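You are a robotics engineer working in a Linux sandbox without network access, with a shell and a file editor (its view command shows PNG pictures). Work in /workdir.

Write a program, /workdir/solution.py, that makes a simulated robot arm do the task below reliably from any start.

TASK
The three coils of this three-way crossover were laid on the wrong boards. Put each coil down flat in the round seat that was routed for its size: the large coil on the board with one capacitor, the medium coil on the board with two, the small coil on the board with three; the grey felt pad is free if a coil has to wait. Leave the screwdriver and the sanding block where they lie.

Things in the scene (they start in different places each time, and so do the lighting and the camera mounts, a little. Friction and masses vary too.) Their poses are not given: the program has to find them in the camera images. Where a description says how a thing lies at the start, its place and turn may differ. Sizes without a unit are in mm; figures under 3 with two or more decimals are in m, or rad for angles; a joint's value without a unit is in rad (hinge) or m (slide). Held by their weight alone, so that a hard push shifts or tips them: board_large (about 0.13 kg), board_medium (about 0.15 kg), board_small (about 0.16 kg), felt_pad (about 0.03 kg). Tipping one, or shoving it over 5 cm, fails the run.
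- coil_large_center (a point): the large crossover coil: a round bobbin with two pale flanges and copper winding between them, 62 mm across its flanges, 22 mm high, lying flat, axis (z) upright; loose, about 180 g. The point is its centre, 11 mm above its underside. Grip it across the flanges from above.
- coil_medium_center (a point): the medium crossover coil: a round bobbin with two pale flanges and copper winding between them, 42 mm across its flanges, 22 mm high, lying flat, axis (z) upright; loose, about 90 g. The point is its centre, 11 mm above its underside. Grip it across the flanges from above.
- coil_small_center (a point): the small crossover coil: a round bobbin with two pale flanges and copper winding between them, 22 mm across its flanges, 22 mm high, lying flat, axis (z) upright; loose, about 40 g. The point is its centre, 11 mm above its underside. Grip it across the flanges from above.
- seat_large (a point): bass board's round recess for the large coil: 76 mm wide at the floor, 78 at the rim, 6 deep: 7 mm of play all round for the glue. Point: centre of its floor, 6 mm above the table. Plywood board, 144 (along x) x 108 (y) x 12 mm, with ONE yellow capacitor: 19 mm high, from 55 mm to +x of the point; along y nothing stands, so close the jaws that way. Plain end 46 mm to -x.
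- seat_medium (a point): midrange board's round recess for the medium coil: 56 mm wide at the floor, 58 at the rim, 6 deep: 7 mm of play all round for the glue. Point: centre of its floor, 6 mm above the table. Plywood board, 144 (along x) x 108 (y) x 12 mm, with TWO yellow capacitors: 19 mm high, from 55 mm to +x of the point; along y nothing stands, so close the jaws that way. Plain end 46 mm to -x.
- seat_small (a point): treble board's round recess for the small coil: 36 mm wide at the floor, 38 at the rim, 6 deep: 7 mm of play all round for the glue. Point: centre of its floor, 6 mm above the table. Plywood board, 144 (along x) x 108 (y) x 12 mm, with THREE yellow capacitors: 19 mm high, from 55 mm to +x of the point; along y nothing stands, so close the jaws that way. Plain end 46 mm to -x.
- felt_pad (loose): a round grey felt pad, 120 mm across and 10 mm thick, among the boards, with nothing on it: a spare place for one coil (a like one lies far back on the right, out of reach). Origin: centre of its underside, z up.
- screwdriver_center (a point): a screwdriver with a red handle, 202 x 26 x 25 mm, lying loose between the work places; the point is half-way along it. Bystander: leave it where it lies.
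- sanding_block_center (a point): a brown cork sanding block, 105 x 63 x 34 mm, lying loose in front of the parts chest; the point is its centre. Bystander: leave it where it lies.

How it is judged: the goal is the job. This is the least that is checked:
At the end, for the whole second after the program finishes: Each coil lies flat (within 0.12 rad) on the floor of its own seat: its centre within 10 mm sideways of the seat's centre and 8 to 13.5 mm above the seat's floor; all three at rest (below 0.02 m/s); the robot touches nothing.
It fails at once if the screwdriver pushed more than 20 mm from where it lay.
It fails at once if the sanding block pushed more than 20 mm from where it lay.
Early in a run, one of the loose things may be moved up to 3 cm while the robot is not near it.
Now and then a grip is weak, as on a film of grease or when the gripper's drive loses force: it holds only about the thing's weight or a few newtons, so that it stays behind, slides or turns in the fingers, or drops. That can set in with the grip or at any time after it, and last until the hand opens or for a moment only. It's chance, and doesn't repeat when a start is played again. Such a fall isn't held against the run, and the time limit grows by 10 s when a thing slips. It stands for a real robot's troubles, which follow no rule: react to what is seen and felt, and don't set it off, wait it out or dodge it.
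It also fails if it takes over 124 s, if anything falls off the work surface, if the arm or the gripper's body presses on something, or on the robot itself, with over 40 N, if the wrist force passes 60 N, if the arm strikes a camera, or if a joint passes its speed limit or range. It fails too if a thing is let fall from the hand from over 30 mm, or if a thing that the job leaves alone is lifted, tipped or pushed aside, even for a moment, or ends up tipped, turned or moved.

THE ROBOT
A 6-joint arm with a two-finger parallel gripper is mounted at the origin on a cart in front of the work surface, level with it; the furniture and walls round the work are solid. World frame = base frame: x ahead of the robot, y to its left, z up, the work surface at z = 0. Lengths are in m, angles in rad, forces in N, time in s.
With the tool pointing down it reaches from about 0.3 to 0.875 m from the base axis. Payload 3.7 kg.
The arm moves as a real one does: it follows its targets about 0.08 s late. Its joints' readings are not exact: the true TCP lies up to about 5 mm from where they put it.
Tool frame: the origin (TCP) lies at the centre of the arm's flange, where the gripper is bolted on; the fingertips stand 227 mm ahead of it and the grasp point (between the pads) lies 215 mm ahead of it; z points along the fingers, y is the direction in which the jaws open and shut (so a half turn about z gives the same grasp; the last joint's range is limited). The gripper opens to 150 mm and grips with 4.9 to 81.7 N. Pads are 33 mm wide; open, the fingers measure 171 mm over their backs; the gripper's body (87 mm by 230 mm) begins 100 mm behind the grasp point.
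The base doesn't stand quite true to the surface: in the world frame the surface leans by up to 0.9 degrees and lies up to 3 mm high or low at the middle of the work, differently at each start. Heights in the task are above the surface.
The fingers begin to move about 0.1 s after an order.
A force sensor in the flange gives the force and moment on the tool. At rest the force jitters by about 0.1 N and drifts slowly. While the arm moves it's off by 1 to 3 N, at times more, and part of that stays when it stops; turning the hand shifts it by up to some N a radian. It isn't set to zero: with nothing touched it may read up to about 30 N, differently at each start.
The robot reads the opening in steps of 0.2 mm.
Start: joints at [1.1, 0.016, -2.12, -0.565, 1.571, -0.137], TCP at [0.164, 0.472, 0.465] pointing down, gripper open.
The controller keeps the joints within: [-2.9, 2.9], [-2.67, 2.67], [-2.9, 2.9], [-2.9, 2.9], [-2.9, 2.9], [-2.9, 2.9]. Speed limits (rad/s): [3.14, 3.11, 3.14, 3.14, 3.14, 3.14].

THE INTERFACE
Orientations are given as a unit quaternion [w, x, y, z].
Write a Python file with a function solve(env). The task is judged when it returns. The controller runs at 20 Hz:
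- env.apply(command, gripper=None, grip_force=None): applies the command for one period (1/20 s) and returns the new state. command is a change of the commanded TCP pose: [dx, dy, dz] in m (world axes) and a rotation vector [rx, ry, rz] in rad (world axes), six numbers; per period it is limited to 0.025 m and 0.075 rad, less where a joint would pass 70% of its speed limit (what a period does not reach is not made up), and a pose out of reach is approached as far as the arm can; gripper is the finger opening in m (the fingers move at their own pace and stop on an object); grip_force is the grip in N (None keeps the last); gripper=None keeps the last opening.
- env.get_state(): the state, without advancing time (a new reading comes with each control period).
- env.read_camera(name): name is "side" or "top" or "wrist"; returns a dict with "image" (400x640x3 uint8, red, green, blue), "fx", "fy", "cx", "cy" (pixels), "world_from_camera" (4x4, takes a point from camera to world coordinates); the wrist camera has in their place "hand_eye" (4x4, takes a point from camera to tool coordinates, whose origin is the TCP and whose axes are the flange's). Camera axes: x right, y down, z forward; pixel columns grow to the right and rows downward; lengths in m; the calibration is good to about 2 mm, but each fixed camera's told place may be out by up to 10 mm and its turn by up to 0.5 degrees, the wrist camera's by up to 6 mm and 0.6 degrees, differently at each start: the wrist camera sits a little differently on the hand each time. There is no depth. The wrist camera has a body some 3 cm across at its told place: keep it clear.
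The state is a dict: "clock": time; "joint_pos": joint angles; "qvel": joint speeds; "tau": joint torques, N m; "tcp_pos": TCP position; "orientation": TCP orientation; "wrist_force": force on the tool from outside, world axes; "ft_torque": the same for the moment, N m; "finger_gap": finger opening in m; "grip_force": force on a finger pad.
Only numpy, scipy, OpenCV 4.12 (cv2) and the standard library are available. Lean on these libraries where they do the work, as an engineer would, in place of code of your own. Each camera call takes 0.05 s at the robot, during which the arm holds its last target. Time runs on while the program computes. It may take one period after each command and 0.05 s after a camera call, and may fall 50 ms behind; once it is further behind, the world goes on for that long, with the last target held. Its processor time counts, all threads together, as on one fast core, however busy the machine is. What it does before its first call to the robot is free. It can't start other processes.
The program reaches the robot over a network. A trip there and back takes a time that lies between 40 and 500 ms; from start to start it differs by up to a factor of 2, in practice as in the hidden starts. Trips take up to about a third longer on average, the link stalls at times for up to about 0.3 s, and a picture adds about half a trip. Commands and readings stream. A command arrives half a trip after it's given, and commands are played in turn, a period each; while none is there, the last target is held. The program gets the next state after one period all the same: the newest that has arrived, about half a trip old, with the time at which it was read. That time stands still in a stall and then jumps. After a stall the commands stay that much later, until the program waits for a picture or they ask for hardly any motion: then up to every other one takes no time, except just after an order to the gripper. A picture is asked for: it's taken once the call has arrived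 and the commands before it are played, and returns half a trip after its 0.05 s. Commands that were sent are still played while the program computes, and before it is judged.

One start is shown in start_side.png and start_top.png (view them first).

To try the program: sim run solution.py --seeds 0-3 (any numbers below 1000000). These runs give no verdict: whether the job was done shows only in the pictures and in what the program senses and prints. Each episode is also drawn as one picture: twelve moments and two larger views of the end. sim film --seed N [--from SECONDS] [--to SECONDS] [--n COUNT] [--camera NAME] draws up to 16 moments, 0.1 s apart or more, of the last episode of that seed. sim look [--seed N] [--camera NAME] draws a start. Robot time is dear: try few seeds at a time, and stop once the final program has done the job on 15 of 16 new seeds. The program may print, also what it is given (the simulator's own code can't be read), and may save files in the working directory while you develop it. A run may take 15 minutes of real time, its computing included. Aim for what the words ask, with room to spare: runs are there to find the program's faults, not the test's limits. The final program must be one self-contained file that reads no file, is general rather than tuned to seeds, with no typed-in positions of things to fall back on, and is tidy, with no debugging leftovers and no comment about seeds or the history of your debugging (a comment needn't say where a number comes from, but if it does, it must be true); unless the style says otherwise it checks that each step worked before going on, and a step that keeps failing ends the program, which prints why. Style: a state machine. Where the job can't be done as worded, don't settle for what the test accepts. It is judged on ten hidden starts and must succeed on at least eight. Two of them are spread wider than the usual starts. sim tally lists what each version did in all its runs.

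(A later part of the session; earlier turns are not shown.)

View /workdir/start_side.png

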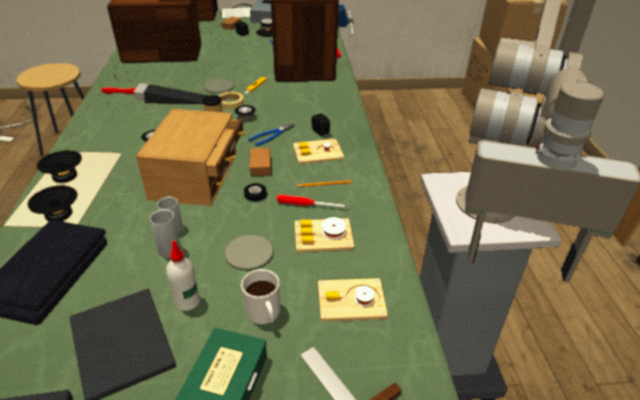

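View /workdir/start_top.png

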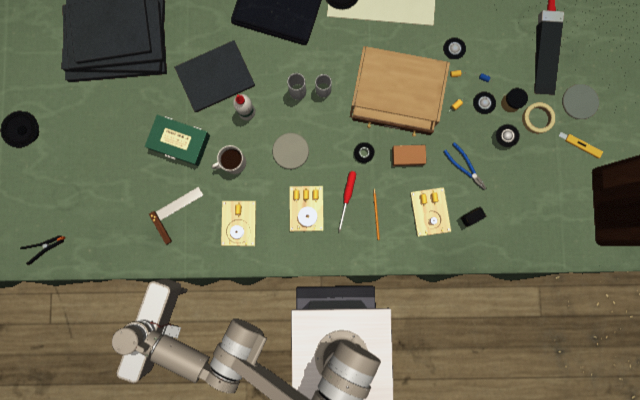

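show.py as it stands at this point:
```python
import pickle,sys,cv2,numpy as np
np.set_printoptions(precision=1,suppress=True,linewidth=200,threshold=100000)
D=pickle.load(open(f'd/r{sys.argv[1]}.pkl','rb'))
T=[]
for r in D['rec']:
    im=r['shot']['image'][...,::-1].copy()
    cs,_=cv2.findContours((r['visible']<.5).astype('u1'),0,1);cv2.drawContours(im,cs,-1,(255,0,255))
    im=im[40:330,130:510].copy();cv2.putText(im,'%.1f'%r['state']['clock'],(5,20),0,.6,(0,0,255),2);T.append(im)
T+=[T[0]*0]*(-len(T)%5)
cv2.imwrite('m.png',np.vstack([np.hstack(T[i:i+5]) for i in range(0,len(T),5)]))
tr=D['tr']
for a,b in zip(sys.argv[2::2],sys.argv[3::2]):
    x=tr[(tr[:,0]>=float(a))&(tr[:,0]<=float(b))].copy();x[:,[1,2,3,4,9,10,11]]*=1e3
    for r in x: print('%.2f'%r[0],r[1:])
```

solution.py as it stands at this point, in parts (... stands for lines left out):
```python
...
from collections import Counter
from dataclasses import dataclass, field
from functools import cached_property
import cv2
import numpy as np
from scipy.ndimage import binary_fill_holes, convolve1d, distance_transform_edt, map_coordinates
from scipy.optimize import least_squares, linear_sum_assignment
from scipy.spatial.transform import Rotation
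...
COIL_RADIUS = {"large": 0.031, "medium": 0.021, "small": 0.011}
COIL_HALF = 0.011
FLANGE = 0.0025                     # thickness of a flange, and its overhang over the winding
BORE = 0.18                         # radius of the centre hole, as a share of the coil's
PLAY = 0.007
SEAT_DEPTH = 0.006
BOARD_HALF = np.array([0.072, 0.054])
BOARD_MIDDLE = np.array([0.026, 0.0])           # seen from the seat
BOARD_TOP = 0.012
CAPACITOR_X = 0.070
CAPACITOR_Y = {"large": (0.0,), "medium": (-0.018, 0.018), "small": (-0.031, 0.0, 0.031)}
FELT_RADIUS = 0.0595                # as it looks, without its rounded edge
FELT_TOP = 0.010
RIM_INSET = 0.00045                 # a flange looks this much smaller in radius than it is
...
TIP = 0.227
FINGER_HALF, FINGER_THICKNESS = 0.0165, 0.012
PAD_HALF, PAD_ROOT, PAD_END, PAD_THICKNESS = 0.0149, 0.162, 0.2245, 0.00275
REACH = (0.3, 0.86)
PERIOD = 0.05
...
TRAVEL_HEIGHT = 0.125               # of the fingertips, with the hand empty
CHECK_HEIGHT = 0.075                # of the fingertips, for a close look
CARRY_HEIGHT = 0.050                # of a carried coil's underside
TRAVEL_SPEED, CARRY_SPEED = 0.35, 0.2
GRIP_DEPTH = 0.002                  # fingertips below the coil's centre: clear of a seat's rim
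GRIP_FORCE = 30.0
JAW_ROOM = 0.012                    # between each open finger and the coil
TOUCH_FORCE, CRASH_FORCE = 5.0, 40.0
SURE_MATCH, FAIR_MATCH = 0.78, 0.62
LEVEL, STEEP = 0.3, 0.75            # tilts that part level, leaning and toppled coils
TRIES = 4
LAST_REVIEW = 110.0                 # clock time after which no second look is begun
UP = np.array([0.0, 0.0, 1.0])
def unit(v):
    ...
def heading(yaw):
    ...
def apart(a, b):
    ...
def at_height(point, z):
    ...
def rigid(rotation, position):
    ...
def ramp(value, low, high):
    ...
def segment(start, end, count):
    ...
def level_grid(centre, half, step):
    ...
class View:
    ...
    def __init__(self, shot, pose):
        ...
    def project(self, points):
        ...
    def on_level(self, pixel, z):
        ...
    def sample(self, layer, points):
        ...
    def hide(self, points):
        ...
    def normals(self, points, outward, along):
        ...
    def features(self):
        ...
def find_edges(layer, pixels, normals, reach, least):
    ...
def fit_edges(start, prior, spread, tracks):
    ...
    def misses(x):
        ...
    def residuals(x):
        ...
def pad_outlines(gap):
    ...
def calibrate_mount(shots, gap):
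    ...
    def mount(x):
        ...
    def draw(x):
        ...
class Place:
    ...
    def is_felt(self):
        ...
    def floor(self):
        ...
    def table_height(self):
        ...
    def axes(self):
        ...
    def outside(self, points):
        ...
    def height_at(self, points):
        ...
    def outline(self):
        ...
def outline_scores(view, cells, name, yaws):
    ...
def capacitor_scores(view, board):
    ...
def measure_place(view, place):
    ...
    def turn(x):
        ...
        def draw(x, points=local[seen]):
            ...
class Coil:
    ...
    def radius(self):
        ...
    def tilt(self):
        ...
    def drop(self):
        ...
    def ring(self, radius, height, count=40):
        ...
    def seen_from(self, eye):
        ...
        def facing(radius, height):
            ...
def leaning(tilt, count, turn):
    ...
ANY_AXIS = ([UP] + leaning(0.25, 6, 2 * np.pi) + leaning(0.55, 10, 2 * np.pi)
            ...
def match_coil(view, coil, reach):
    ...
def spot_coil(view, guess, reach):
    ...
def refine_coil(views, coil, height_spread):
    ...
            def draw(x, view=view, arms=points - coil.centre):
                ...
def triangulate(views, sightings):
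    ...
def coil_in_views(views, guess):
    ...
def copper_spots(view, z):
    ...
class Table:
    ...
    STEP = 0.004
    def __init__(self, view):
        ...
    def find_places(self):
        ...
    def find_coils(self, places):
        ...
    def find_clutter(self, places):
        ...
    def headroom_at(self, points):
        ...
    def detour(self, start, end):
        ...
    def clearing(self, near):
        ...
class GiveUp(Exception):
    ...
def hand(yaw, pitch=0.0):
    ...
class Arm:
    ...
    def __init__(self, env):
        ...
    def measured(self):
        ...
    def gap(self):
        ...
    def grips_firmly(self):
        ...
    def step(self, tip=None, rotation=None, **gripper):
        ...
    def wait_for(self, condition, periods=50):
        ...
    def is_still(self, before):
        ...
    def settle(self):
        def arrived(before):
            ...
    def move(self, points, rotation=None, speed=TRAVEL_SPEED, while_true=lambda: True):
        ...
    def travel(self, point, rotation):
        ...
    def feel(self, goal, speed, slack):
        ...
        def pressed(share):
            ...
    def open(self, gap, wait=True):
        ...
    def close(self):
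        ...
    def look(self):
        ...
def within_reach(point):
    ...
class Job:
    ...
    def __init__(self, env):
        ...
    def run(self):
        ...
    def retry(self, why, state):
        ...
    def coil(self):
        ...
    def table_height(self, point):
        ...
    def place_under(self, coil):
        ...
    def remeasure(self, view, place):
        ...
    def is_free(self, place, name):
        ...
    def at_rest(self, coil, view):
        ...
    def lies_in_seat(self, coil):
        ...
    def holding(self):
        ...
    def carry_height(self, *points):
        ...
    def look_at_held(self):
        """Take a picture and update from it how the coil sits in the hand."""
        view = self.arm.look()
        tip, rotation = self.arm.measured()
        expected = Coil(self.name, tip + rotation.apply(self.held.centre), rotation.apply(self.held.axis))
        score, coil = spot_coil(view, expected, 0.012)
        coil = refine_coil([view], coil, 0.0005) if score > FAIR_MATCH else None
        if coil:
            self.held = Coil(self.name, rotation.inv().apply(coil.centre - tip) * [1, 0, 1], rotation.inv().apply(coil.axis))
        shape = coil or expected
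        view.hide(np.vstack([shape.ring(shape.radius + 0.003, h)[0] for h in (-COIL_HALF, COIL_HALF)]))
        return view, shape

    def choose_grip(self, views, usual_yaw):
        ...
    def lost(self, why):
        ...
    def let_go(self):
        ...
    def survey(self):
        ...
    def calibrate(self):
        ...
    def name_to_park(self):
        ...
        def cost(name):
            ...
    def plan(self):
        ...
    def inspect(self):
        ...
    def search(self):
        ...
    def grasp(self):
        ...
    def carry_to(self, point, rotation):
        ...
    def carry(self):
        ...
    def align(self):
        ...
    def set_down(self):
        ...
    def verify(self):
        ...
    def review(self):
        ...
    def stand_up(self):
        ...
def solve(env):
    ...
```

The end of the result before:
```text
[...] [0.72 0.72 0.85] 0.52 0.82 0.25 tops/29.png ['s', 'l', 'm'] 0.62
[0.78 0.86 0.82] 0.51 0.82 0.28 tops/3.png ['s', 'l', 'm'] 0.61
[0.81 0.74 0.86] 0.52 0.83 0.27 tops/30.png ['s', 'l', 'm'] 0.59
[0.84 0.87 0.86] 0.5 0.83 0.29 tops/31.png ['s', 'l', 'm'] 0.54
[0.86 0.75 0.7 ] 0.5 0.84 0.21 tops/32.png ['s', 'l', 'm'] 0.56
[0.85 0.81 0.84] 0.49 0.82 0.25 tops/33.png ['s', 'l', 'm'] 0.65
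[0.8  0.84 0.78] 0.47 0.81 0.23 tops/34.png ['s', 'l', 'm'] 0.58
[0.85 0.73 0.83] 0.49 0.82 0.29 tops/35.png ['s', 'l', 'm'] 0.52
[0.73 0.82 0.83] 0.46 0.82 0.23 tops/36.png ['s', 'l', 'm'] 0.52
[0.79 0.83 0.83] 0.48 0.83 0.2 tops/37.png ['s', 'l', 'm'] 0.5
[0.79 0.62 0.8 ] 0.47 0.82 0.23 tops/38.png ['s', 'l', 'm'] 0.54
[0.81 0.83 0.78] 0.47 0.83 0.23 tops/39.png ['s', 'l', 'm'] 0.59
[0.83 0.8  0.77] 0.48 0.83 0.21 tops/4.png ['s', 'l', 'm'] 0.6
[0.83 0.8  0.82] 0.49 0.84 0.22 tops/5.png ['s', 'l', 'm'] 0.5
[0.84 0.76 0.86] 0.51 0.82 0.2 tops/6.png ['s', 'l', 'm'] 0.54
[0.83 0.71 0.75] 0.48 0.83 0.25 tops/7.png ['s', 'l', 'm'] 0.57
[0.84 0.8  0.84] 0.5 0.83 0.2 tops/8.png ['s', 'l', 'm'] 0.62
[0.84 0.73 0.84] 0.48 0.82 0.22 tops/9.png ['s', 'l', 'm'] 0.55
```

```bash
cd /workdir; cat solution.py hook.py > dev.py; sim run dev.py --seeds 1,3,4,5,6 > o.txt 2>&1; grep -E "^seed|peaks| s: |feel|rest shift|tag|All|Stop|None$|rror|grasp" o.txt
```

```text
seed 1: ran (64.74 s, 1.92 s of it while the program computed)
  peaks (forces smoothed over 0.04 s; joint_speed as a share of its limit): {'wrist_N': 13.46, 'joint_speed': 0.35}
      4.97     rest shift 1.2
      4.97 grasp medium gap 66.0 grip 0.0 [0.2, 0.0]
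      7.67     feel False meas-goal [-0.  -0.1 -0.1] F [ 0.2 -0.2  0.2]
     14.95     feel True meas-goal [ 1.  -0.1  8.1] F [0.2 0.3 1.8]
     19.63     rest shift 0.3
     19.63 grasp large gap 86.0 grip 0.0 [0.02, 0.0]
     22.23     feel False meas-goal [-0.  -0.1 -0.1] F [ 0.5  0.4 -1. ]
     28.44     feel True meas-goal [ 0.3 -0.1  5.6] F [ 0.4 -0.6 -0.8]
     33.73     rest shift 2.5
     33.73 grasp small gap 46.0 grip 0.0 [-0.03, 0.0]
     36.23     feel False meas-goal [ 0. -0. -0.] F [-0.3  0.  -0.9]
     43.06     feel True meas-goal [1.1 0.1 5.3] F [ 0.9 -0.3  1.7]
     47.17     rest shift -0.0
     47.17 grasp medium gap 66.0 grip 0.0 [0.0, 0.0]
     50.12     feel False meas-goal [ 0.  -0.1 -0. ] F [-0.9 -0.7 -0.2]
     57.37     feel True meas-goal [ 0.9 -0.7  5.3] F [ 0.6 -0.3  2.4]
    tag 5888
    All three coils lie in their seats.
seed 3: ran (64.84 s, 2.08 s of it while the program computed)
  peaks (forces smoothed over 0.04 s; joint_speed as a share of its limit): {'wrist_N': 15.46, 'joint_speed': 0.34}
      5.00     rest shift -0.0
      5.00 grasp large gap 86.0 grip 0.0 [-0.14, 0.0]
      8.65     feel False meas-goal [ 0.3 -0.1  0.5] F [ 0.2 -0.3 -1.4]
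     15.28     feel True meas-goal [0.7 0.1 9.6] F [-0.5 -0.1 -0.1]
     20.02     rest shift 2.8
     20.02 grasp small gap 46.0 grip 0.0 [-0.15, 0.0]
     22.38     feel False meas-goal [0.2 0.1 0.3] F [-0.1  0.3  0.8]
     29.47     feel True meas-goal [1.  0.1 5.3] F [-0.1  0.9  0.2]
     33.88     rest shift -1.2
     33.88 grasp medium gap 66.0 grip 0.0 [0.04, 0.0]
     36.20     feel False meas-goal [0.2 0.1 0.4] F [-0.4 -0.  -0.2]
     39.91     refine_coil None rel None
     41.83     feel True meas-goal [ 1.  -0.2 12.1] F [-0.4 -0.1  0.5]
    42.7 s: medium coil: it came to rest too high
     44.77     feel True meas-goal [ 0.7 -0.3 12. ] F [-0.1  0.7 -0.6]
     49.43     rest shift -0.3
     49.43 grasp large gap 86.0 grip 0.0 [0.0, 0.0]
     51.75     feel False meas-goal [ 0.2 -0.   0.3] F [-0.6  0.1 -0. ]
     57.50     feel True meas-goal [0.8 0.1 5.2] F [ 0.3 -0.3 -0.2]
    tag 20910
    All three coils lie in their seats.
seed 4: ran (61.89 s, 1.12 s of it while the program computed)
  peaks (forces smoothed over 0.04 s; joint_speed as a share of its limit): {'wrist_N': 12.73, 'joint_speed': 0.35}
      5.03     rest shift 0.1
      5.03 grasp medium gap 66.0 grip 0.0 [-0.18, 0.0]
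      7.33     feel False meas-goal [ 0.2 -0.1  0.3] F [1.  0.1 0.6]
     13.59     feel True meas-goal [0.7 0.1 7.6] F [0.2 0.3 0.8]
     17.73     rest shift -0.9
     17.73 grasp large gap 86.0 grip 0.0 [-0.0, 0.0]
     20.73     feel False meas-goal [0.3 0.1 0.4] F [-0.4  0.3 -0.4]
     26.92     feel True meas-goal [0.7 0.1 5.4] F [ 0.2  1.1 -0.6]
     31.72     rest shift 2.2
     31.72 grasp small gap 46.0 grip 0.0 [-0.29, 0.0]
     34.16     feel False meas-goal [0.2 0.1 0.3] F [ 0.6 -0.4  0.1]
     41.85     feel True meas-goal [1.  0.1 5.1] F [ 0.8 -0.4  0.8]
     46.21     rest shift 1.6
     46.21 grasp medium gap 66.0 grip 0.0 [0.0, 0.0]
     48.41     feel False meas-goal [0.2 0.2 0.2] F [ 0.5  0.7 -0.2]
     54.46     feel True meas-goal [ 0.8 -0.2  5.2] F [-0.4  0.6 -0.8]
    tag 55293
    All three coils lie in their seats.
seed 5: ran (69.61 s, 1.23 s of it while the program computed)
  peaks (forces smoothed over 0.04 s; joint_speed as a share of its limit): {'wrist_N': 14.69, 'joint_speed': 0.37}
      5.16     rest shift -0.9
      5.16 grasp medium gap 66.0 grip 0.0 [-0.09, 0.0]
      7.86     feel False meas-goal [ 0.  -0.1 -0. ] F [-0.5 -0.6 -0.4]
     14.93     feel True meas-goal [ 0.4 -0.1  9.7] F [-1.2 -0.3  0.6]
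     20.00     rest shift -0.6
     20.00 grasp large gap 86.0 grip 0.0 [-0.11, 0.0]
     22.43     feel False meas-goal [-0.  -0.1 -0.1] F [0.5 1.1 0.3]
     23.18     feel False meas-goal [0.2 0.  0.4] F [-0.  -0.2 -1.2]
    24.5 s: large coil: the grip was weak, so it was put back
     26.90     rest shift -0.4
     26.90 grasp large gap 86.0 grip 0.0 [-0.11, 0.0]
     29.41     feel False meas-goal [ 0.  -0.1 -0. ] F [0.2 0.2 0.6]
     35.77     feel True meas-goal [0.7 0.  5. ] F [-0.6  0.2  1.9]
     40.46     rest shift 2.2
     40.46 grasp small gap 46.0 grip 0.0 [-0.2, 0.0]
     42.78     feel False meas-goal [-0.2  0.  -0.2] F [-0.1  0.2 -0.2]
     49.08     feel True meas-goal [0.9 0.3 5.5] F [-0.1 -0.5  1.8]
     54.30     rest shift 1.9
     54.30 grasp medium gap 66.0 grip 0.0 [0.0, 0.0]
     56.57     feel False meas-goal [-0.1  0.1 -0.2] F [-0.3  0.2  0.8]
     62.68     feel True meas-goal [ 0.4 -0.1  5.1] F [ 0.5  0.  -0.6]
    tag 5386
    All three coils lie in their seats.
seed 6: ran (61.74 s, 1.31 s of it while the program computed)
  peaks (forces smoothed over 0.04 s; joint_speed as a share of its limit): {'wrist_N': 12.57, 'joint_speed': 0.34}
      5.10     rest shift 0.2
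      5.10 grasp large gap 86.0 grip 0.0 [0.17, 0.0]
      8.02     feel False meas-goal [ 0.1 -0.1  0. ] F [-0.2  0.4  0.3]
     14.25     feel True meas-goal [ 0.5 -0.  10. ] F [ 0.5  0.2 -0.2]
     18.64     rest shift 0.0
     18.64 grasp small gap 46.0 grip 0.0 [-0.06, 0.0]
     21.46     feel False meas-goal [-0.  -0.1 -0.1] F [0.2 0.2 0.4]
     27.40     feel True meas-goal [0.9 0.1 5. ] F [ 0.1 -0.1  2.3]
     32.16     rest shift 1.1
     32.16 grasp medium gap 66.0 grip 0.0 [-0.04, 0.0]
     34.66     feel False meas-goal [-0.  -0.  -0.1] F [-0.   0.3  0.1]
     41.10     feel True meas-goal [ 0.7 -0.1  5.9] F [-0.1  0.2 -0.2]
     45.32     rest shift 1.3
     45.32 grasp large gap 86.0 grip 0.0 [0.0, 0.0]
     47.70     feel False meas-goal [-0.  -0.2 -0.1] F [ 0.4 -0.9  0.6]
     54.76     feel True meas-goal [ 0.6 -0.3  5.9] F [-0.4  0.   1.1]
    tag 17891
    All three coils lie in their seats.
seed 1 drawn, picture: /workdir/pics/film_13_1.png
seed 3 drawn, picture: /workdir/pics/film_13_3.png
seed 4 drawn, picture: /workdir/pics/film_13_4.png
seed 5 drawn, picture: /workdir/pics/film_13_5.png
seed 6 drawn, picture: /workdir/pics/film_13_6.png
```

```bash
cd /workdir; awk '/^seed 3: /,/^seed 4: /' o.txt | sed -n '/36.20/,/46\./p'; python3 show.py 5386 22.4 24;  python3 show.py 20910 36.3 40
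```

View /workdir/m.png

```text
     36.20     feel False meas-goal [0.2 0.1 0.4] F [-0.4 -0.  -0.2]
     37.59 carry medium gap 41.2 grip 30.0 
     39.79 align medium gap 40.7 grip 30.0 
     39.91     spot_coil 0.76 medium [ 420.5 -254.    56.8] ax [ 12.4 -21.4  96.9]
     39.91     refine_coil None rel None
     39.91     measure_place medium [ 417.  -255.4    5.8] yaw -0.15
     39.91 set_down medium gap 40.7 grip 30.0 
     41.83     feel True meas-goal [ 1.  -0.2 12.1] F [-0.4 -0.1  0.5]
    42.7 s: medium coil: it came to rest too high
     42.68 align medium gap 40.7 grip 30.0 
     42.81     spot_coil 0.79 medium [ 420.9 -254.3   55.5] ax [ 12.4 -21.4  96.9]
     42.81     refine_coil medium [ 421.8 -254.5   55.5] ax [  8.4 -20.4  97.5] rel [ 4.8  0.9 44.6]
     42.81     measure_place medium [ 417.2 -255.5    5.8] yaw -0.15
     42.81 set_down medium gap 40.7 grip 30.0 
     44.77     feel True meas-goal [ 0.7 -0.3 12. ] F [-0.1  0.7 -0.6]
     46.07 verify medium gap 66.0 grip 0.0 
22.43 [455.2 306.3  21.3  86.    0.    3.4  -5.7  -0.2 455.3 306.4  21.4]
22.48 [455.3 306.3  21.4  86.    0.    3.3  -5.8  -0.3 455.3 306.4  21.4]
22.53 [455.3 306.3  21.4  86.    0.    3.2  -5.7  -0.3 455.3 306.4  21.4]
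22.58 [455.3 306.3  21.4  86.    0.    3.2  -6.   -0.3 455.3 306.4  21.4]
22.63 [455.3 306.3  21.4  83.2   0.    3.5  -6.1  -0.4 455.3 306.4  21.4]
22.68 [455.3 306.3  21.4  76.3   0.    3.2  -5.8  -0.3 455.3 306.4  21.4]
22.73 [455.3 306.3  21.4  68.1   0.    3.4  -6.1  -0.2 455.3 306.4  21.4]
22.78 [455.3 306.3  21.4  61.4  30.1   3.9  -5.8  -1.2 455.3 306.4  21.4]
22.83 [455.3 306.3  21.4  61.4  30.    3.   -6.    0.  455.3 306.4  21.4]
22.88 [455.3 306.3  21.4  61.4  30.    3.1  -5.7  -0.2 455.3 306.4  21.4]
22.93 [455.3 306.3  21.4  61.4  30.    3.1  -5.8  -0.1 455.3 306.4  21.5]
22.98 [455.3 306.4  21.4  61.6  13.8   2.6  -5.8   0.6 455.3 306.4  21.9]
23.03 [455.3 306.3  21.4  61.8   9.2   3.   -5.8   0.3 455.3 306.4  21.9]
23.08 [455.3 306.4  21.5  61.8   8.7   3.2  -5.7  -1.2 455.3 306.4  21.4]
23.13 [455.4 306.4  21.8  61.8   8.7   2.9  -5.8  -1.1 455.3 306.4  21.4]
23.18 [455.4 306.4  21.8  61.8   8.7   3.   -6.   -1.  455.3 306.4  21.4]
23.23 [455.4 306.4  21.8  61.8   8.7   2.9  -6.1  -1.  455.3 306.4  21.4]
23.28 [455.4 306.4  21.8  61.8   8.7   3.1  -6.2  -0.7 455.3 306.4  21.4]
23.33 [455.4 306.4  21.8  61.8   8.7   3.   -5.9  -0.8 455.3 306.4  21.4]
23.38 [455.4 306.4  21.8  64.6   0.    3.   -6.   -0.4 455.3 306.4  21.4]
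23.43 [455.4 306.4  21.8  71.3   0.    3.3  -5.9  -0.5 455.3 306.4  21.4]
23.48 [455.4 306.4  21.8  79.3   0.    3.   -6.   -0.5 455.3 306.4  21.4]
23.53 [455.4 306.4  21.8  83.7   0.    3.2  -5.9  -0.6 455.3 306.4  21.4]
23.58 [455.4 306.4  21.8  85.1   0.    3.   -6.1  -0.4 455.3 306.4  21.4]
23.63 [455.4 306.4  21.8  85.7   0.    2.9  -6.   -0.5 455.3 306.4  21.7]
23.68 [455.4 306.4  21.8  85.8   0.    3.1  -6.1  -0.5 455.3 306.4  22.9]
23.73 [455.4 306.4  21.8  86.    0.    2.9  -5.9  -0.7 455.3 306.4  25.8]
23.78 [455.3 306.3  22.   86.    0.    3.2  -6.1  -1.3 455.3 306.4  30.9]
23.83 [454.6 306.   23.   86.    0.    3.8  -6.3  -2.4 455.3 306.4  37.7]
23.88 [453.9 305.6  25.7  86.    0.    3.   -5.4  -2.8 455.3 306.4  45.2]
23.93 [453.6 305.5  30.9  86.    0.    2.1  -5.8  -2.8 455.3 306.4  52. ]
23.98 [453.9 305.7  38.1  86.    0.    2.8  -6.2  -2.  455.3 306.4  57.1]
36.30 [464.   75.6  10.9  66.    0.    2.   -0.9   0.3 463.7  75.6  10.5]
36.35 [464.   75.6  10.9  65.8   0.    1.9  -0.9   0.5 463.7  75.6  10.5]
36.40 [464.   75.6  10.9  61.1   0.    1.8  -1.2   0.3 463.7  75.6  10.5]
36.45 [464.   75.6  10.9  53.8   0.    2.   -1.1   0.4 463.7  75.6  10.5]
36.49 [464.   75.6  10.9  46.9   0.    1.8  -1.    0.4 463.7  75.6  10.5]
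36.54 [464.   75.6  10.9  41.2  30.    2.   -1.    0.5 463.7  75.6  10.5]
36.60 [464.   75.6  10.9  41.2  30.    2.1  -1.2   0.4 463.7  75.6  10.5]
36.65 [464.   75.6  10.9  41.2  30.    2.1  -1.3   0.4 463.7  75.6  10.5]
36.70 [464.   75.6  10.9  41.2  30.    2.   -1.1   0.4 463.7  75.6  10.6]
36.75 [464.   75.6  11.   41.2  30.    2.2  -1.3  -0.5 463.7  75.6  11.1]
36.80 [464.1  75.6  11.1  41.2  30.    2.1  -1.1  -0.6 463.7  75.6  12.1]
36.85 [464.3  75.6  11.6  41.2  30.    2.   -1.2  -0.7 463.7  75.6  14.1]
36.90 [464.1  75.6  12.3  41.2  30.    1.8  -1.4  -0.7 463.7  75.6  17. ]
36.95 [463.6  75.6  13.6  41.2  30.    2.6  -1.   -1.4 463.7  75.6  20.8]
37.00 [463.1  75.6  15.9  41.2  30.    2.1  -1.4  -1.6 463.7  75.6  25.3]
37.05 [462.9  75.6  19.3  41.2  30.    2.3  -1.   -1.2 463.7  75.6  30.1]
37.10 [463.1  75.6  23.7  41.2  30.    3.3  -1.3  -1.1 463.7  75.6  35. ]
37.14 [463.3  75.6  27.8  41.2  30.    2.9  -1.6  -1.3 463.7  75.6  39.8]
37.20 [463.7  75.6  33.9  41.2  30.    2.5  -0.3  -1.1 463.7  75.6  44.2]
37.25 [463.9  75.6  39.   41.2  30.    2.3  -0.7  -0.5 463.7  75.6  48. ]
37.30 [464.1  75.6  43.8  41.2  30.    2.8  -0.4  -0.1 463.7  75.6  51. ]
37.35 [464.4  75.6  48.2  41.2  30.    2.5  -0.7   0.6 463.7  75.6  52.9]
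37.40 [464.6  75.6  51.8  41.2  30.    3.1  -1.   -0.2 463.7  75.6  54. ]
37.45 [464.8  75.7  54.3  41.2  30.    3.2  -1.1   0.2 463.7  75.6  54.4]
37.50 [464.8  75.7  55.6  41.2  30.    3.2  -0.7  -0.3 463.7  75.6  54.5]
37.55 [464.6  75.6  56.   41.2  30.    3.3  -1.1  -0.7 463.7  75.6  54.5]
37.59 [464.4  75.6  55.8  41.2  30.    2.9  -1.   -1.2 463.7  75.6  54.5]
37.65 [464.2  75.6  55.6  41.2  30.    3.1  -0.9  -0.7 463.7  75.4  54.5]
37.70 [464.2  75.6  55.6  41.2  30.    3.1  -1.1  -1.1 463.6  74.5  54.5]
37.75 [464.1  75.6  55.5  41.2  30.    2.8  -0.9  -1.1 463.3  72.4  54.5]
37.80 [464.1  75.3  55.5  41.2  30.    2.5  -0.2  -0.6 462.7  68.5  54.5]
37.85 [464.   73.8  55.3  41.2  30.    2.8  -0.5  -0.6 461.9  62.7  54.5]
37.89 [463.6  71.3  55.   41.2  30.    2.5   1.   -0.6 460.8  55.1  54.5]
37.94 [462.8  66.5  54.7  41.2  30.    2.4   0.6  -0.7 459.6  46.2  54.5]
38.00 [461.4  58.5  54.4  41.2  30.    2.4  -0.1  -0.6 458.3  36.7  54.5]
38.04 [460.3  51.5  54.3  41.6   9.5   2.7   0.1   0.1 456.9  26.9  54.5]
38.09 [458.9  42.2  54.3  41.8   5.5   3.2  -0.8  -0.5 455.5  17.2  54.5]
38.15 [457.3  30.8  54.3  40.7  30.    2.6  -0.9  -0.5 454.1   7.5  54.5]
38.19 [456.1  22.5  54.3  40.7  30.    2.7  -1.3  -0.4 452.8  -2.3  54.5]
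38.24 [454.7  12.7  54.3  40.7  30.    2.2  -0.5  -0.5 451.4 -12.   54.5]
38.29 [453.4   2.9  54.3  40.7  30.    2.1  -0.6   0.7 450.  -21.7  54.5]
38.35 [451.7  -8.5  54.3  40.7  30.    2.1  -0.   -0.9 448.7 -31.4  54.5]
38.40 [450.4 -18.3  54.3  40.7  30.    1.6  -0.2  -0.6 447.3 -41.2  54.5]
38.45 [449.  -28.   54.3  40.7  30.    1.4  -0.3  -0.4 445.9 -50.9  54.5]
38.50 [447.6 -37.7  54.3  40.7  30.    2.3  -1.    0.2 444.6 -60.6  54.5]
38.55 [446.2 -47.5  54.3  40.7  30.    2.9  -1.4  -0.  443.2 -70.4  54.5]
38.59 [445.1 -55.6  54.3  40.7  30.    2.8  -0.9  -0.7 441.8 -80.1  54.5]
38.65 [443.5 -66.9  54.3  40.7  30.    2.6  -1.    0.2 440.4 -89.8  54.5]
38.70 [441.9 -76.6  54.3  40.7  30.    3.1  -0.8  -0.5 439.1 -99.5  54.5]
38.75 [ 440.4  -86.2   54.5   40.7   30.     1.2   -0.5   -1.3  437.7 -109.3   54.5]
38.80 [ 439.2  -96.    54.8   40.7   30.     1.7   -1.2    0.   436.3 -119.    54.5]
38.84 [ 438.1 -104.1   55.    40.7   30.     2.3   -1.3   -0.5  435.  -128.7   54.5]
38.90 [ 436.7 -115.5   55.3   40.7   30.     1.1   -0.5   -0.4  433.6 -138.5   54.5]
38.94 [ 435.6 -123.7   55.4   40.7   30.     1.3   -0.4   -0.2  432.2 -148.2   54.5]
38.99 [ 434.3 -133.4   55.5   40.7   30.     2.3   -1.1   -0.3  430.8 -157.9   54.5]
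39.04 [ 432.9 -143.1   55.5   40.7   30.     1.9   -1.1   -0.2  429.5 -167.6   54.5]
39.09 [ 431.5 -152.8   55.5   40.7   30.     2.2   -1.1   -0.   428.1 -177.4   54.5]
39.14 [ 430.1 -162.5   55.5   40.7   30.     3.4   -1.6   -0.4  426.7 -187.1   54.5]
39.20 [ 428.5 -173.9   55.5   40.7   30.     2.2   -1.1    0.2  425.4 -196.8   54.5]
39.25 [ 427.1 -183.6   55.5   40.7   30.     3.    -0.3    0.   424.  -206.6   54.5]
39.30 [ 425.7 -193.3   55.5   40.7   30.     2.4   -0.8   -0.2  422.6 -216.3   54.5]
39.34 [ 424.6 -201.4   55.5   40.7   30.     3.1    0.1   -0.9  421.3 -225.8   54.5]
39.40 [ 423.  -212.8   55.5   40.7   30.     2.1   -1.2   -0.3  420.  -234.7   54.5]
39.44 [ 421.9 -220.8   55.5   40.7   30.     2.6   -1.5   -0.7  419.  -242.3   54.5]
39.49 [ 420.6 -230.    55.5   40.7   30.     2.4   -0.6   -1.1  418.1 -248.1   54.5]
39.55 [ 419.3 -239.7   55.5   40.7   30.     2.2   -1.5   -0.2  417.6 -252.    54.5]
39.59 [ 418.5 -245.3   55.5   40.7   30.     2.3   -1.9   -0.5  417.3 -254.2   54.5]
39.65 [ 417.8 -251.1   55.5   40.7   30.     2.1   -1.2   -0.5  417.2 -255.    54.5]
39.70 [ 417.5 -253.9   55.5   40.7   30.     2.    -1.8   -0.4  417.1 -255.2   54.5]
39.75 [ 417.4 -255.    55.4   40.7   30.     2.2   -1.8   -0.2  417.1 -255.2   54.5]
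39.79 [ 417.3 -255.2   55.3   40.7   30.     1.8   -1.4   -0.4  417.1 -255.2   54.5]
```

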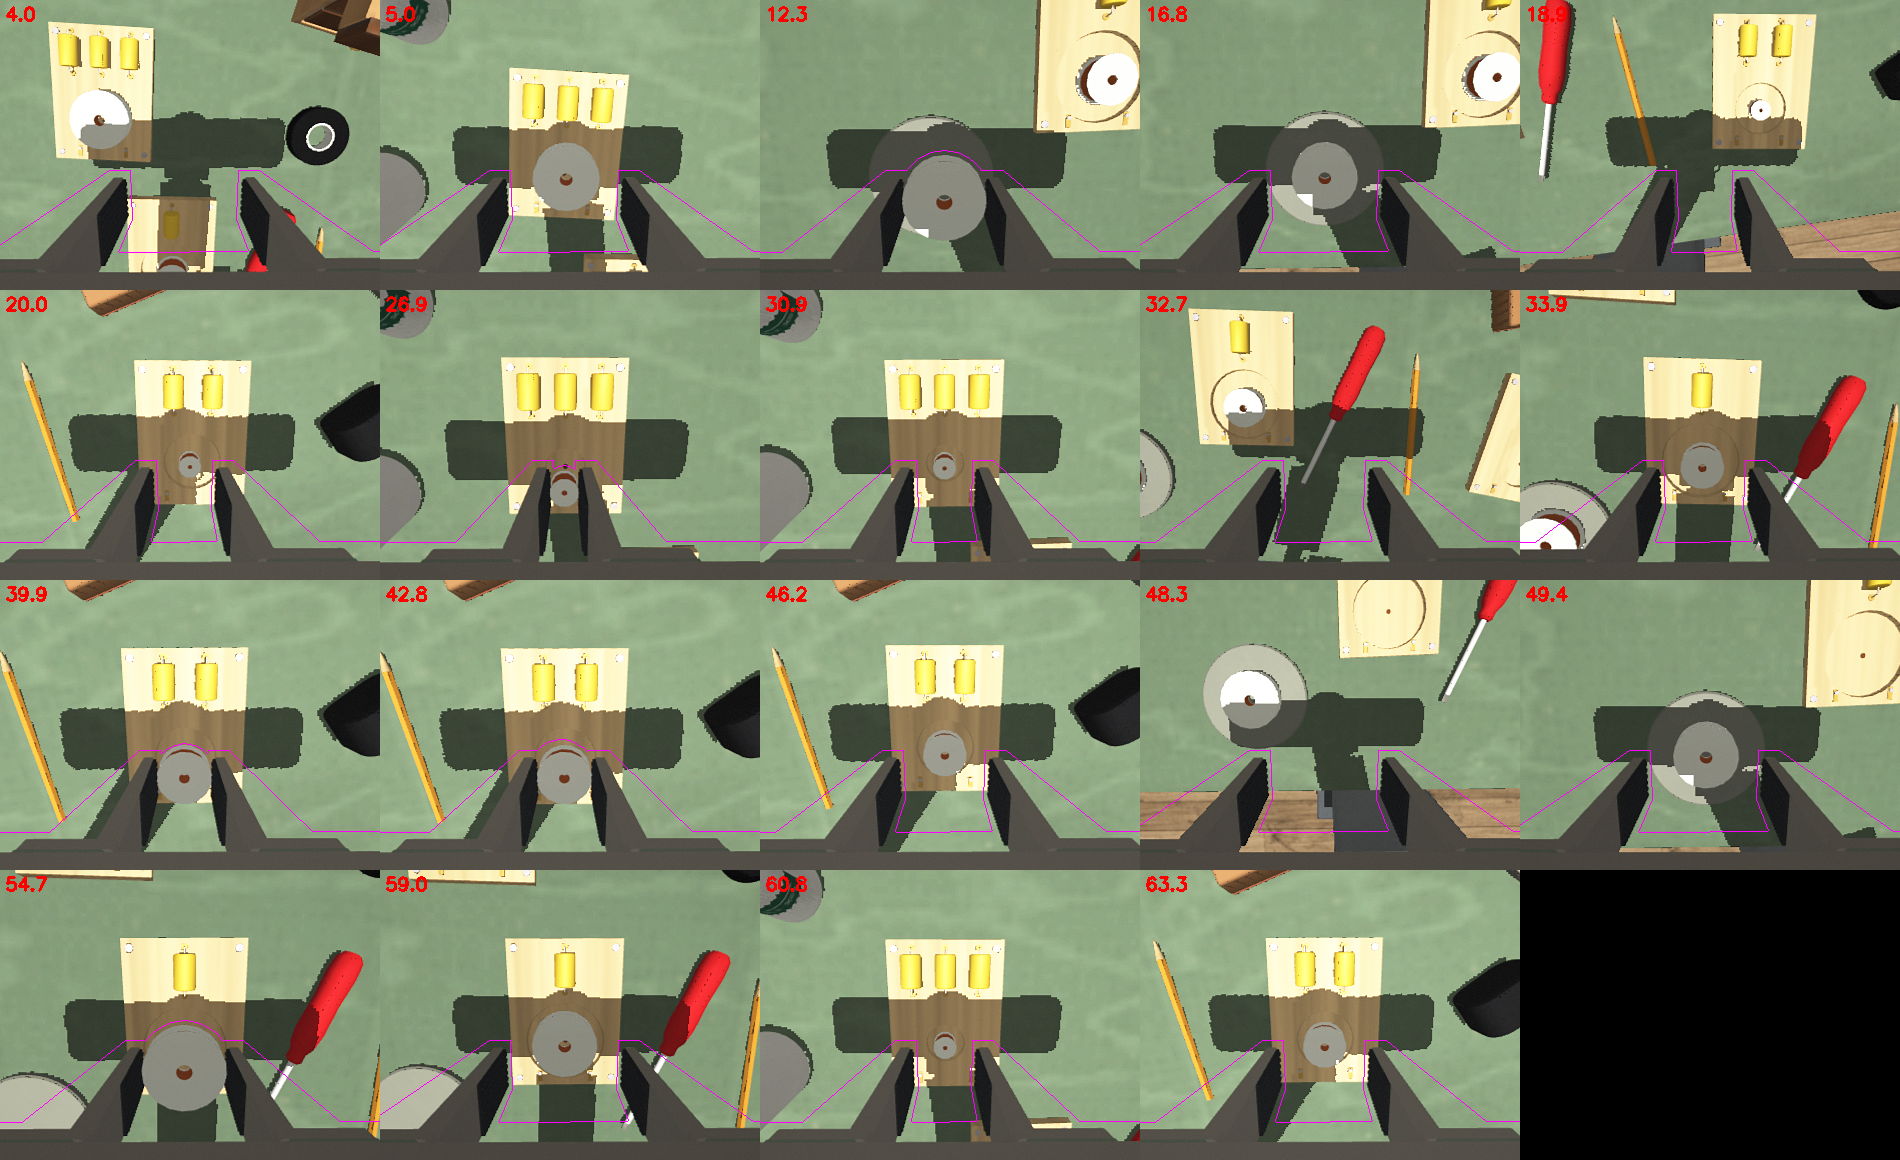

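```bash
cd /workdir; python3 - <<'E'
s=open('solution.py').read()
def R(a,b):
    global s
    assert s.count(a)>=1,a
    s=s.replace(a,b)
R("""        score, coil = spot_coil(view, expected, 0.012)
        coil = refine_coil([view], coil, 0.0005) if score > FAIR_MATCH else None
""","""        slid = [Coil(self.name, tip + rotation.apply([self.held.centre[0], 0, z]), expected.axis)
                for z in (-GRIP_DEPTH, 0.002, 0.006, 0.010)]
        likeliest = max((match_coil(view, coil, 0.012) for coil in [expected] + slid), key=lambda match: match[0])[1]
        score, coil = spot_coil(view, likeliest, 0.012)
        coil = refine_coil([view], coil, 0.003) if score > FAIR_MATCH else None
""")
open('solution.py','w').write(s)
E
cat > t7.py <<'E'
import solution as S
from solution import *
import pickle,glob,time,sys
np.set_printoptions(precision=1,suppress=True,linewidth=200)
class A: pass
for fn in sorted(glob.glob('d/r*.pkl')):
    D=pickle.load(open(fn,'rb'))
    for r in D['rec']:
        s=r['state']
        if s['grip_force']<1: continue
        n=min(COIL_RADIUS,key=lambda n:abs(2*COIL_RADIUS[n]-s['finger_gap']))
        j=Job.__new__(Job);a=Arm.__new__(Arm);a.state=s;j.arm=a;a.look=lambda:View(r['shot'],r['pose']);j.name=n;j.held=Coil(n,np.array([0,0,-.002]),-UP)
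        t=time.process_time();j.look_at_held();print(fn,round(s['clock'],1),n,j.held.centre*1e3,j.held.axis*100,round(time.process_time()-t,2))
E
python3 t7.py
```

```text
d/r1714.pkl 11.6 large [-0.8  0.   1.3] [  -0.7    1.8 -100. ] 0.17
d/r1714.pkl 25.9 small [-0.6 -0.   2. ] [  -0.2    1.8 -100. ] 0.12
d/r1714.pkl 39.4 medium [-0.3  0.  -1.4] [   1.     0.9 -100. ] 0.13
d/r1714.pkl 52.7 large [ 0.3  0.  -1.6] [  9.   -0.1 -99.6] 0.65
d/r17891.pkl 11.4 large [-0.  -0.  -0.9] [   0.8    1.3 -100. ] 0.17
d/r17891.pkl 24.6 small [ 0.6 -0.  -1.6] [   1.6   -0.3 -100. ] 0.15
d/r17891.pkl 38.5 medium [-0.3 -0.  -1.3] [   1.     0.8 -100. ] 0.16
d/r17891.pkl 52.3 large [ 0.4 -0.  -1.3] [   0.9    0.3 -100. ] 0.22
d/r20331.pkl 10.7 large [ 0.4 -0.  -0.8] [  2.6   2.2 -99.9] 0.19
d/r20331.pkl 24.8 small [ 0.3 -0.  -2.6] [  -1.7    1.7 -100. ] 0.16
d/r20910.pkl 12.3 large [ 0.1 -0.  -0.5] [   2.9    1.1 -100. ] 0.24
d/r20910.pkl 26.9 small [-0.5 -0.  -0.4] [  -1.1    1.5 -100. ] 0.17
d/r20910.pkl 39.9 medium [-0.2 -0.   7.9] [  -1.5    0.5 -100. ] 0.15
d/r20910.pkl 42.8 medium [-0.2 -0.   7.9] [  -1.2    0.6 -100. ] 0.15
d/r20910.pkl 54.7 large [ 0.7 -0.  -2.2] [   0.5    0.7 -100. ] 0.16
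d/r24759.pkl 12.4 large [-0.5 -0.   0. ] [   1.5    1.2 -100. ] 0.13
d/r24759.pkl 25.8 small [-0.5 -0.   4. ] [  -1.4    1.5 -100. ] 0.1
d/r24759.pkl 38.7 medium [ 0.4 -0.  -1. ] [   1.     1.5 -100. ] 0.12
d/r24759.pkl 52.3 large [ 0.5 -0.  -3.6] [  4.6   1.8 -99.9] 0.81
d/r3891.pkl 11.3 medium [ 0.1 -0.  -1.7] [   3.1    0.2 -100. ] 0.12
d/r3891.pkl 23.8 large [ 0.3 -0.  -1.7] [   0.8    0.9 -100. ] 0.17
d/r3891.pkl 24.6 large [ 0.2 -0.  -1.3] [   0.7    0.1 -100. ] 0.17
d/r3891.pkl 25.5 large [ 0.3 -0.  -1.4] [   0.8    0.2 -100. ] 0.18
d/r3891.pkl 26.5 large [ 0.3 -0.  -1.7] [   1.     0.3 -100. ] 0.18
d/r3891.pkl 41.1 small [ 1.8 -0.  -2.5] [   0.6    0.3 -100. ] 0.14
d/r3891.pkl 41.8 small [ 1.9 -0.  -3.1] [   0.7    0.6 -100. ] 0.12
d/r3891.pkl 42.6 small [ 2.  -0.  -3.2] [   0.7    0.7 -100. ] 0.1
d/r3891.pkl 43.5 small [ 1.9 -0.  -2.9] [   0.7    0.1 -100. ] 0.08
d/r3891.pkl 60.6 small [-0.4 -0.   0.7] [   1.1    0.2 -100. ] 0.08
d/r3891.pkl 61.6 small [-0.4 -0.   0.7] [   0.8    0.3 -100. ] 0.11
d/r3891.pkl 62.8 small [-0.4 -0.   0.8] [   0.6    0.6 -100. ] 0.13
d/r3891.pkl 73.6 small [-0.5 -0.   1.1] [   0.9    0.1 -100. ] 0.13
d/r3891.pkl 74.6 small [-0.5 -0.   0.9] [   1.2    0.4 -100. ] 0.09
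d/r5386.pkl 12.1 medium [-0.3 -0.   0.3] [   1.2    2.6 -100. ] 0.1
d/r5386.pkl 32.9 large [ 0.1  0.  -1.9] [  -1.7    2.  -100. ] 0.15
d/r5386.pkl 46.6 small [-0.1 -0.  -0.8] [   0.6    2.3 -100. ] 0.13
d/r5386.pkl 60.0 medium [-0.4 -0.  -1.1] [  -0.4    2.5 -100. ] 0.12
d/r55211.pkl 10.5 medium [-0.2  0.  -0.1] [   2.1    0.1 -100. ] 0.13
d/r55211.pkl 11.3 medium [-0.2  0.  -0. ] [   1.4    0.  -100. ] 0.12
d/r55211.pkl 12.1 medium [-0.2  0.  -0.3] [   1.5   -0.3 -100. ] 0.14
d/r55211.pkl 12.9 medium [-0.3  0.   0.1] [   1.7   -0.1 -100. ] 0.12
d/r55293.pkl 10.7 medium [-0.3 -0.  -0.1] [   1.     0.2 -100. ] 0.12
d/r55293.pkl 24.4 large [ 0.3 -0.  -1.5] [   0.7    0.6 -100. ] 0.15
d/r55293.pkl 39.0 small [-0.1  0.  -1.5] [   0.9    0.1 -100. ] 0.1
d/r55293.pkl 51.9 medium [-0.5 -0.  -0.6] [   1.6    0.8 -100. ] 0.13
d/r5888.pkl 11.9 medium [ 0.1 -0.  -1.1] [   2.3    0.9 -100. ] 0.12
d/r5888.pkl 25.9 large [ 0. -0. -1.] [   0.9    0.7 -100. ] 0.15
d/r5888.pkl 40.5 small [-0.5 -0.  -0.5] [   0.6    0.  -100. ] 0.1
d/r5888.pkl 54.8 medium [-0.4 -0.  -0. ] [  3.2   1.9 -99.9] 0.13
```

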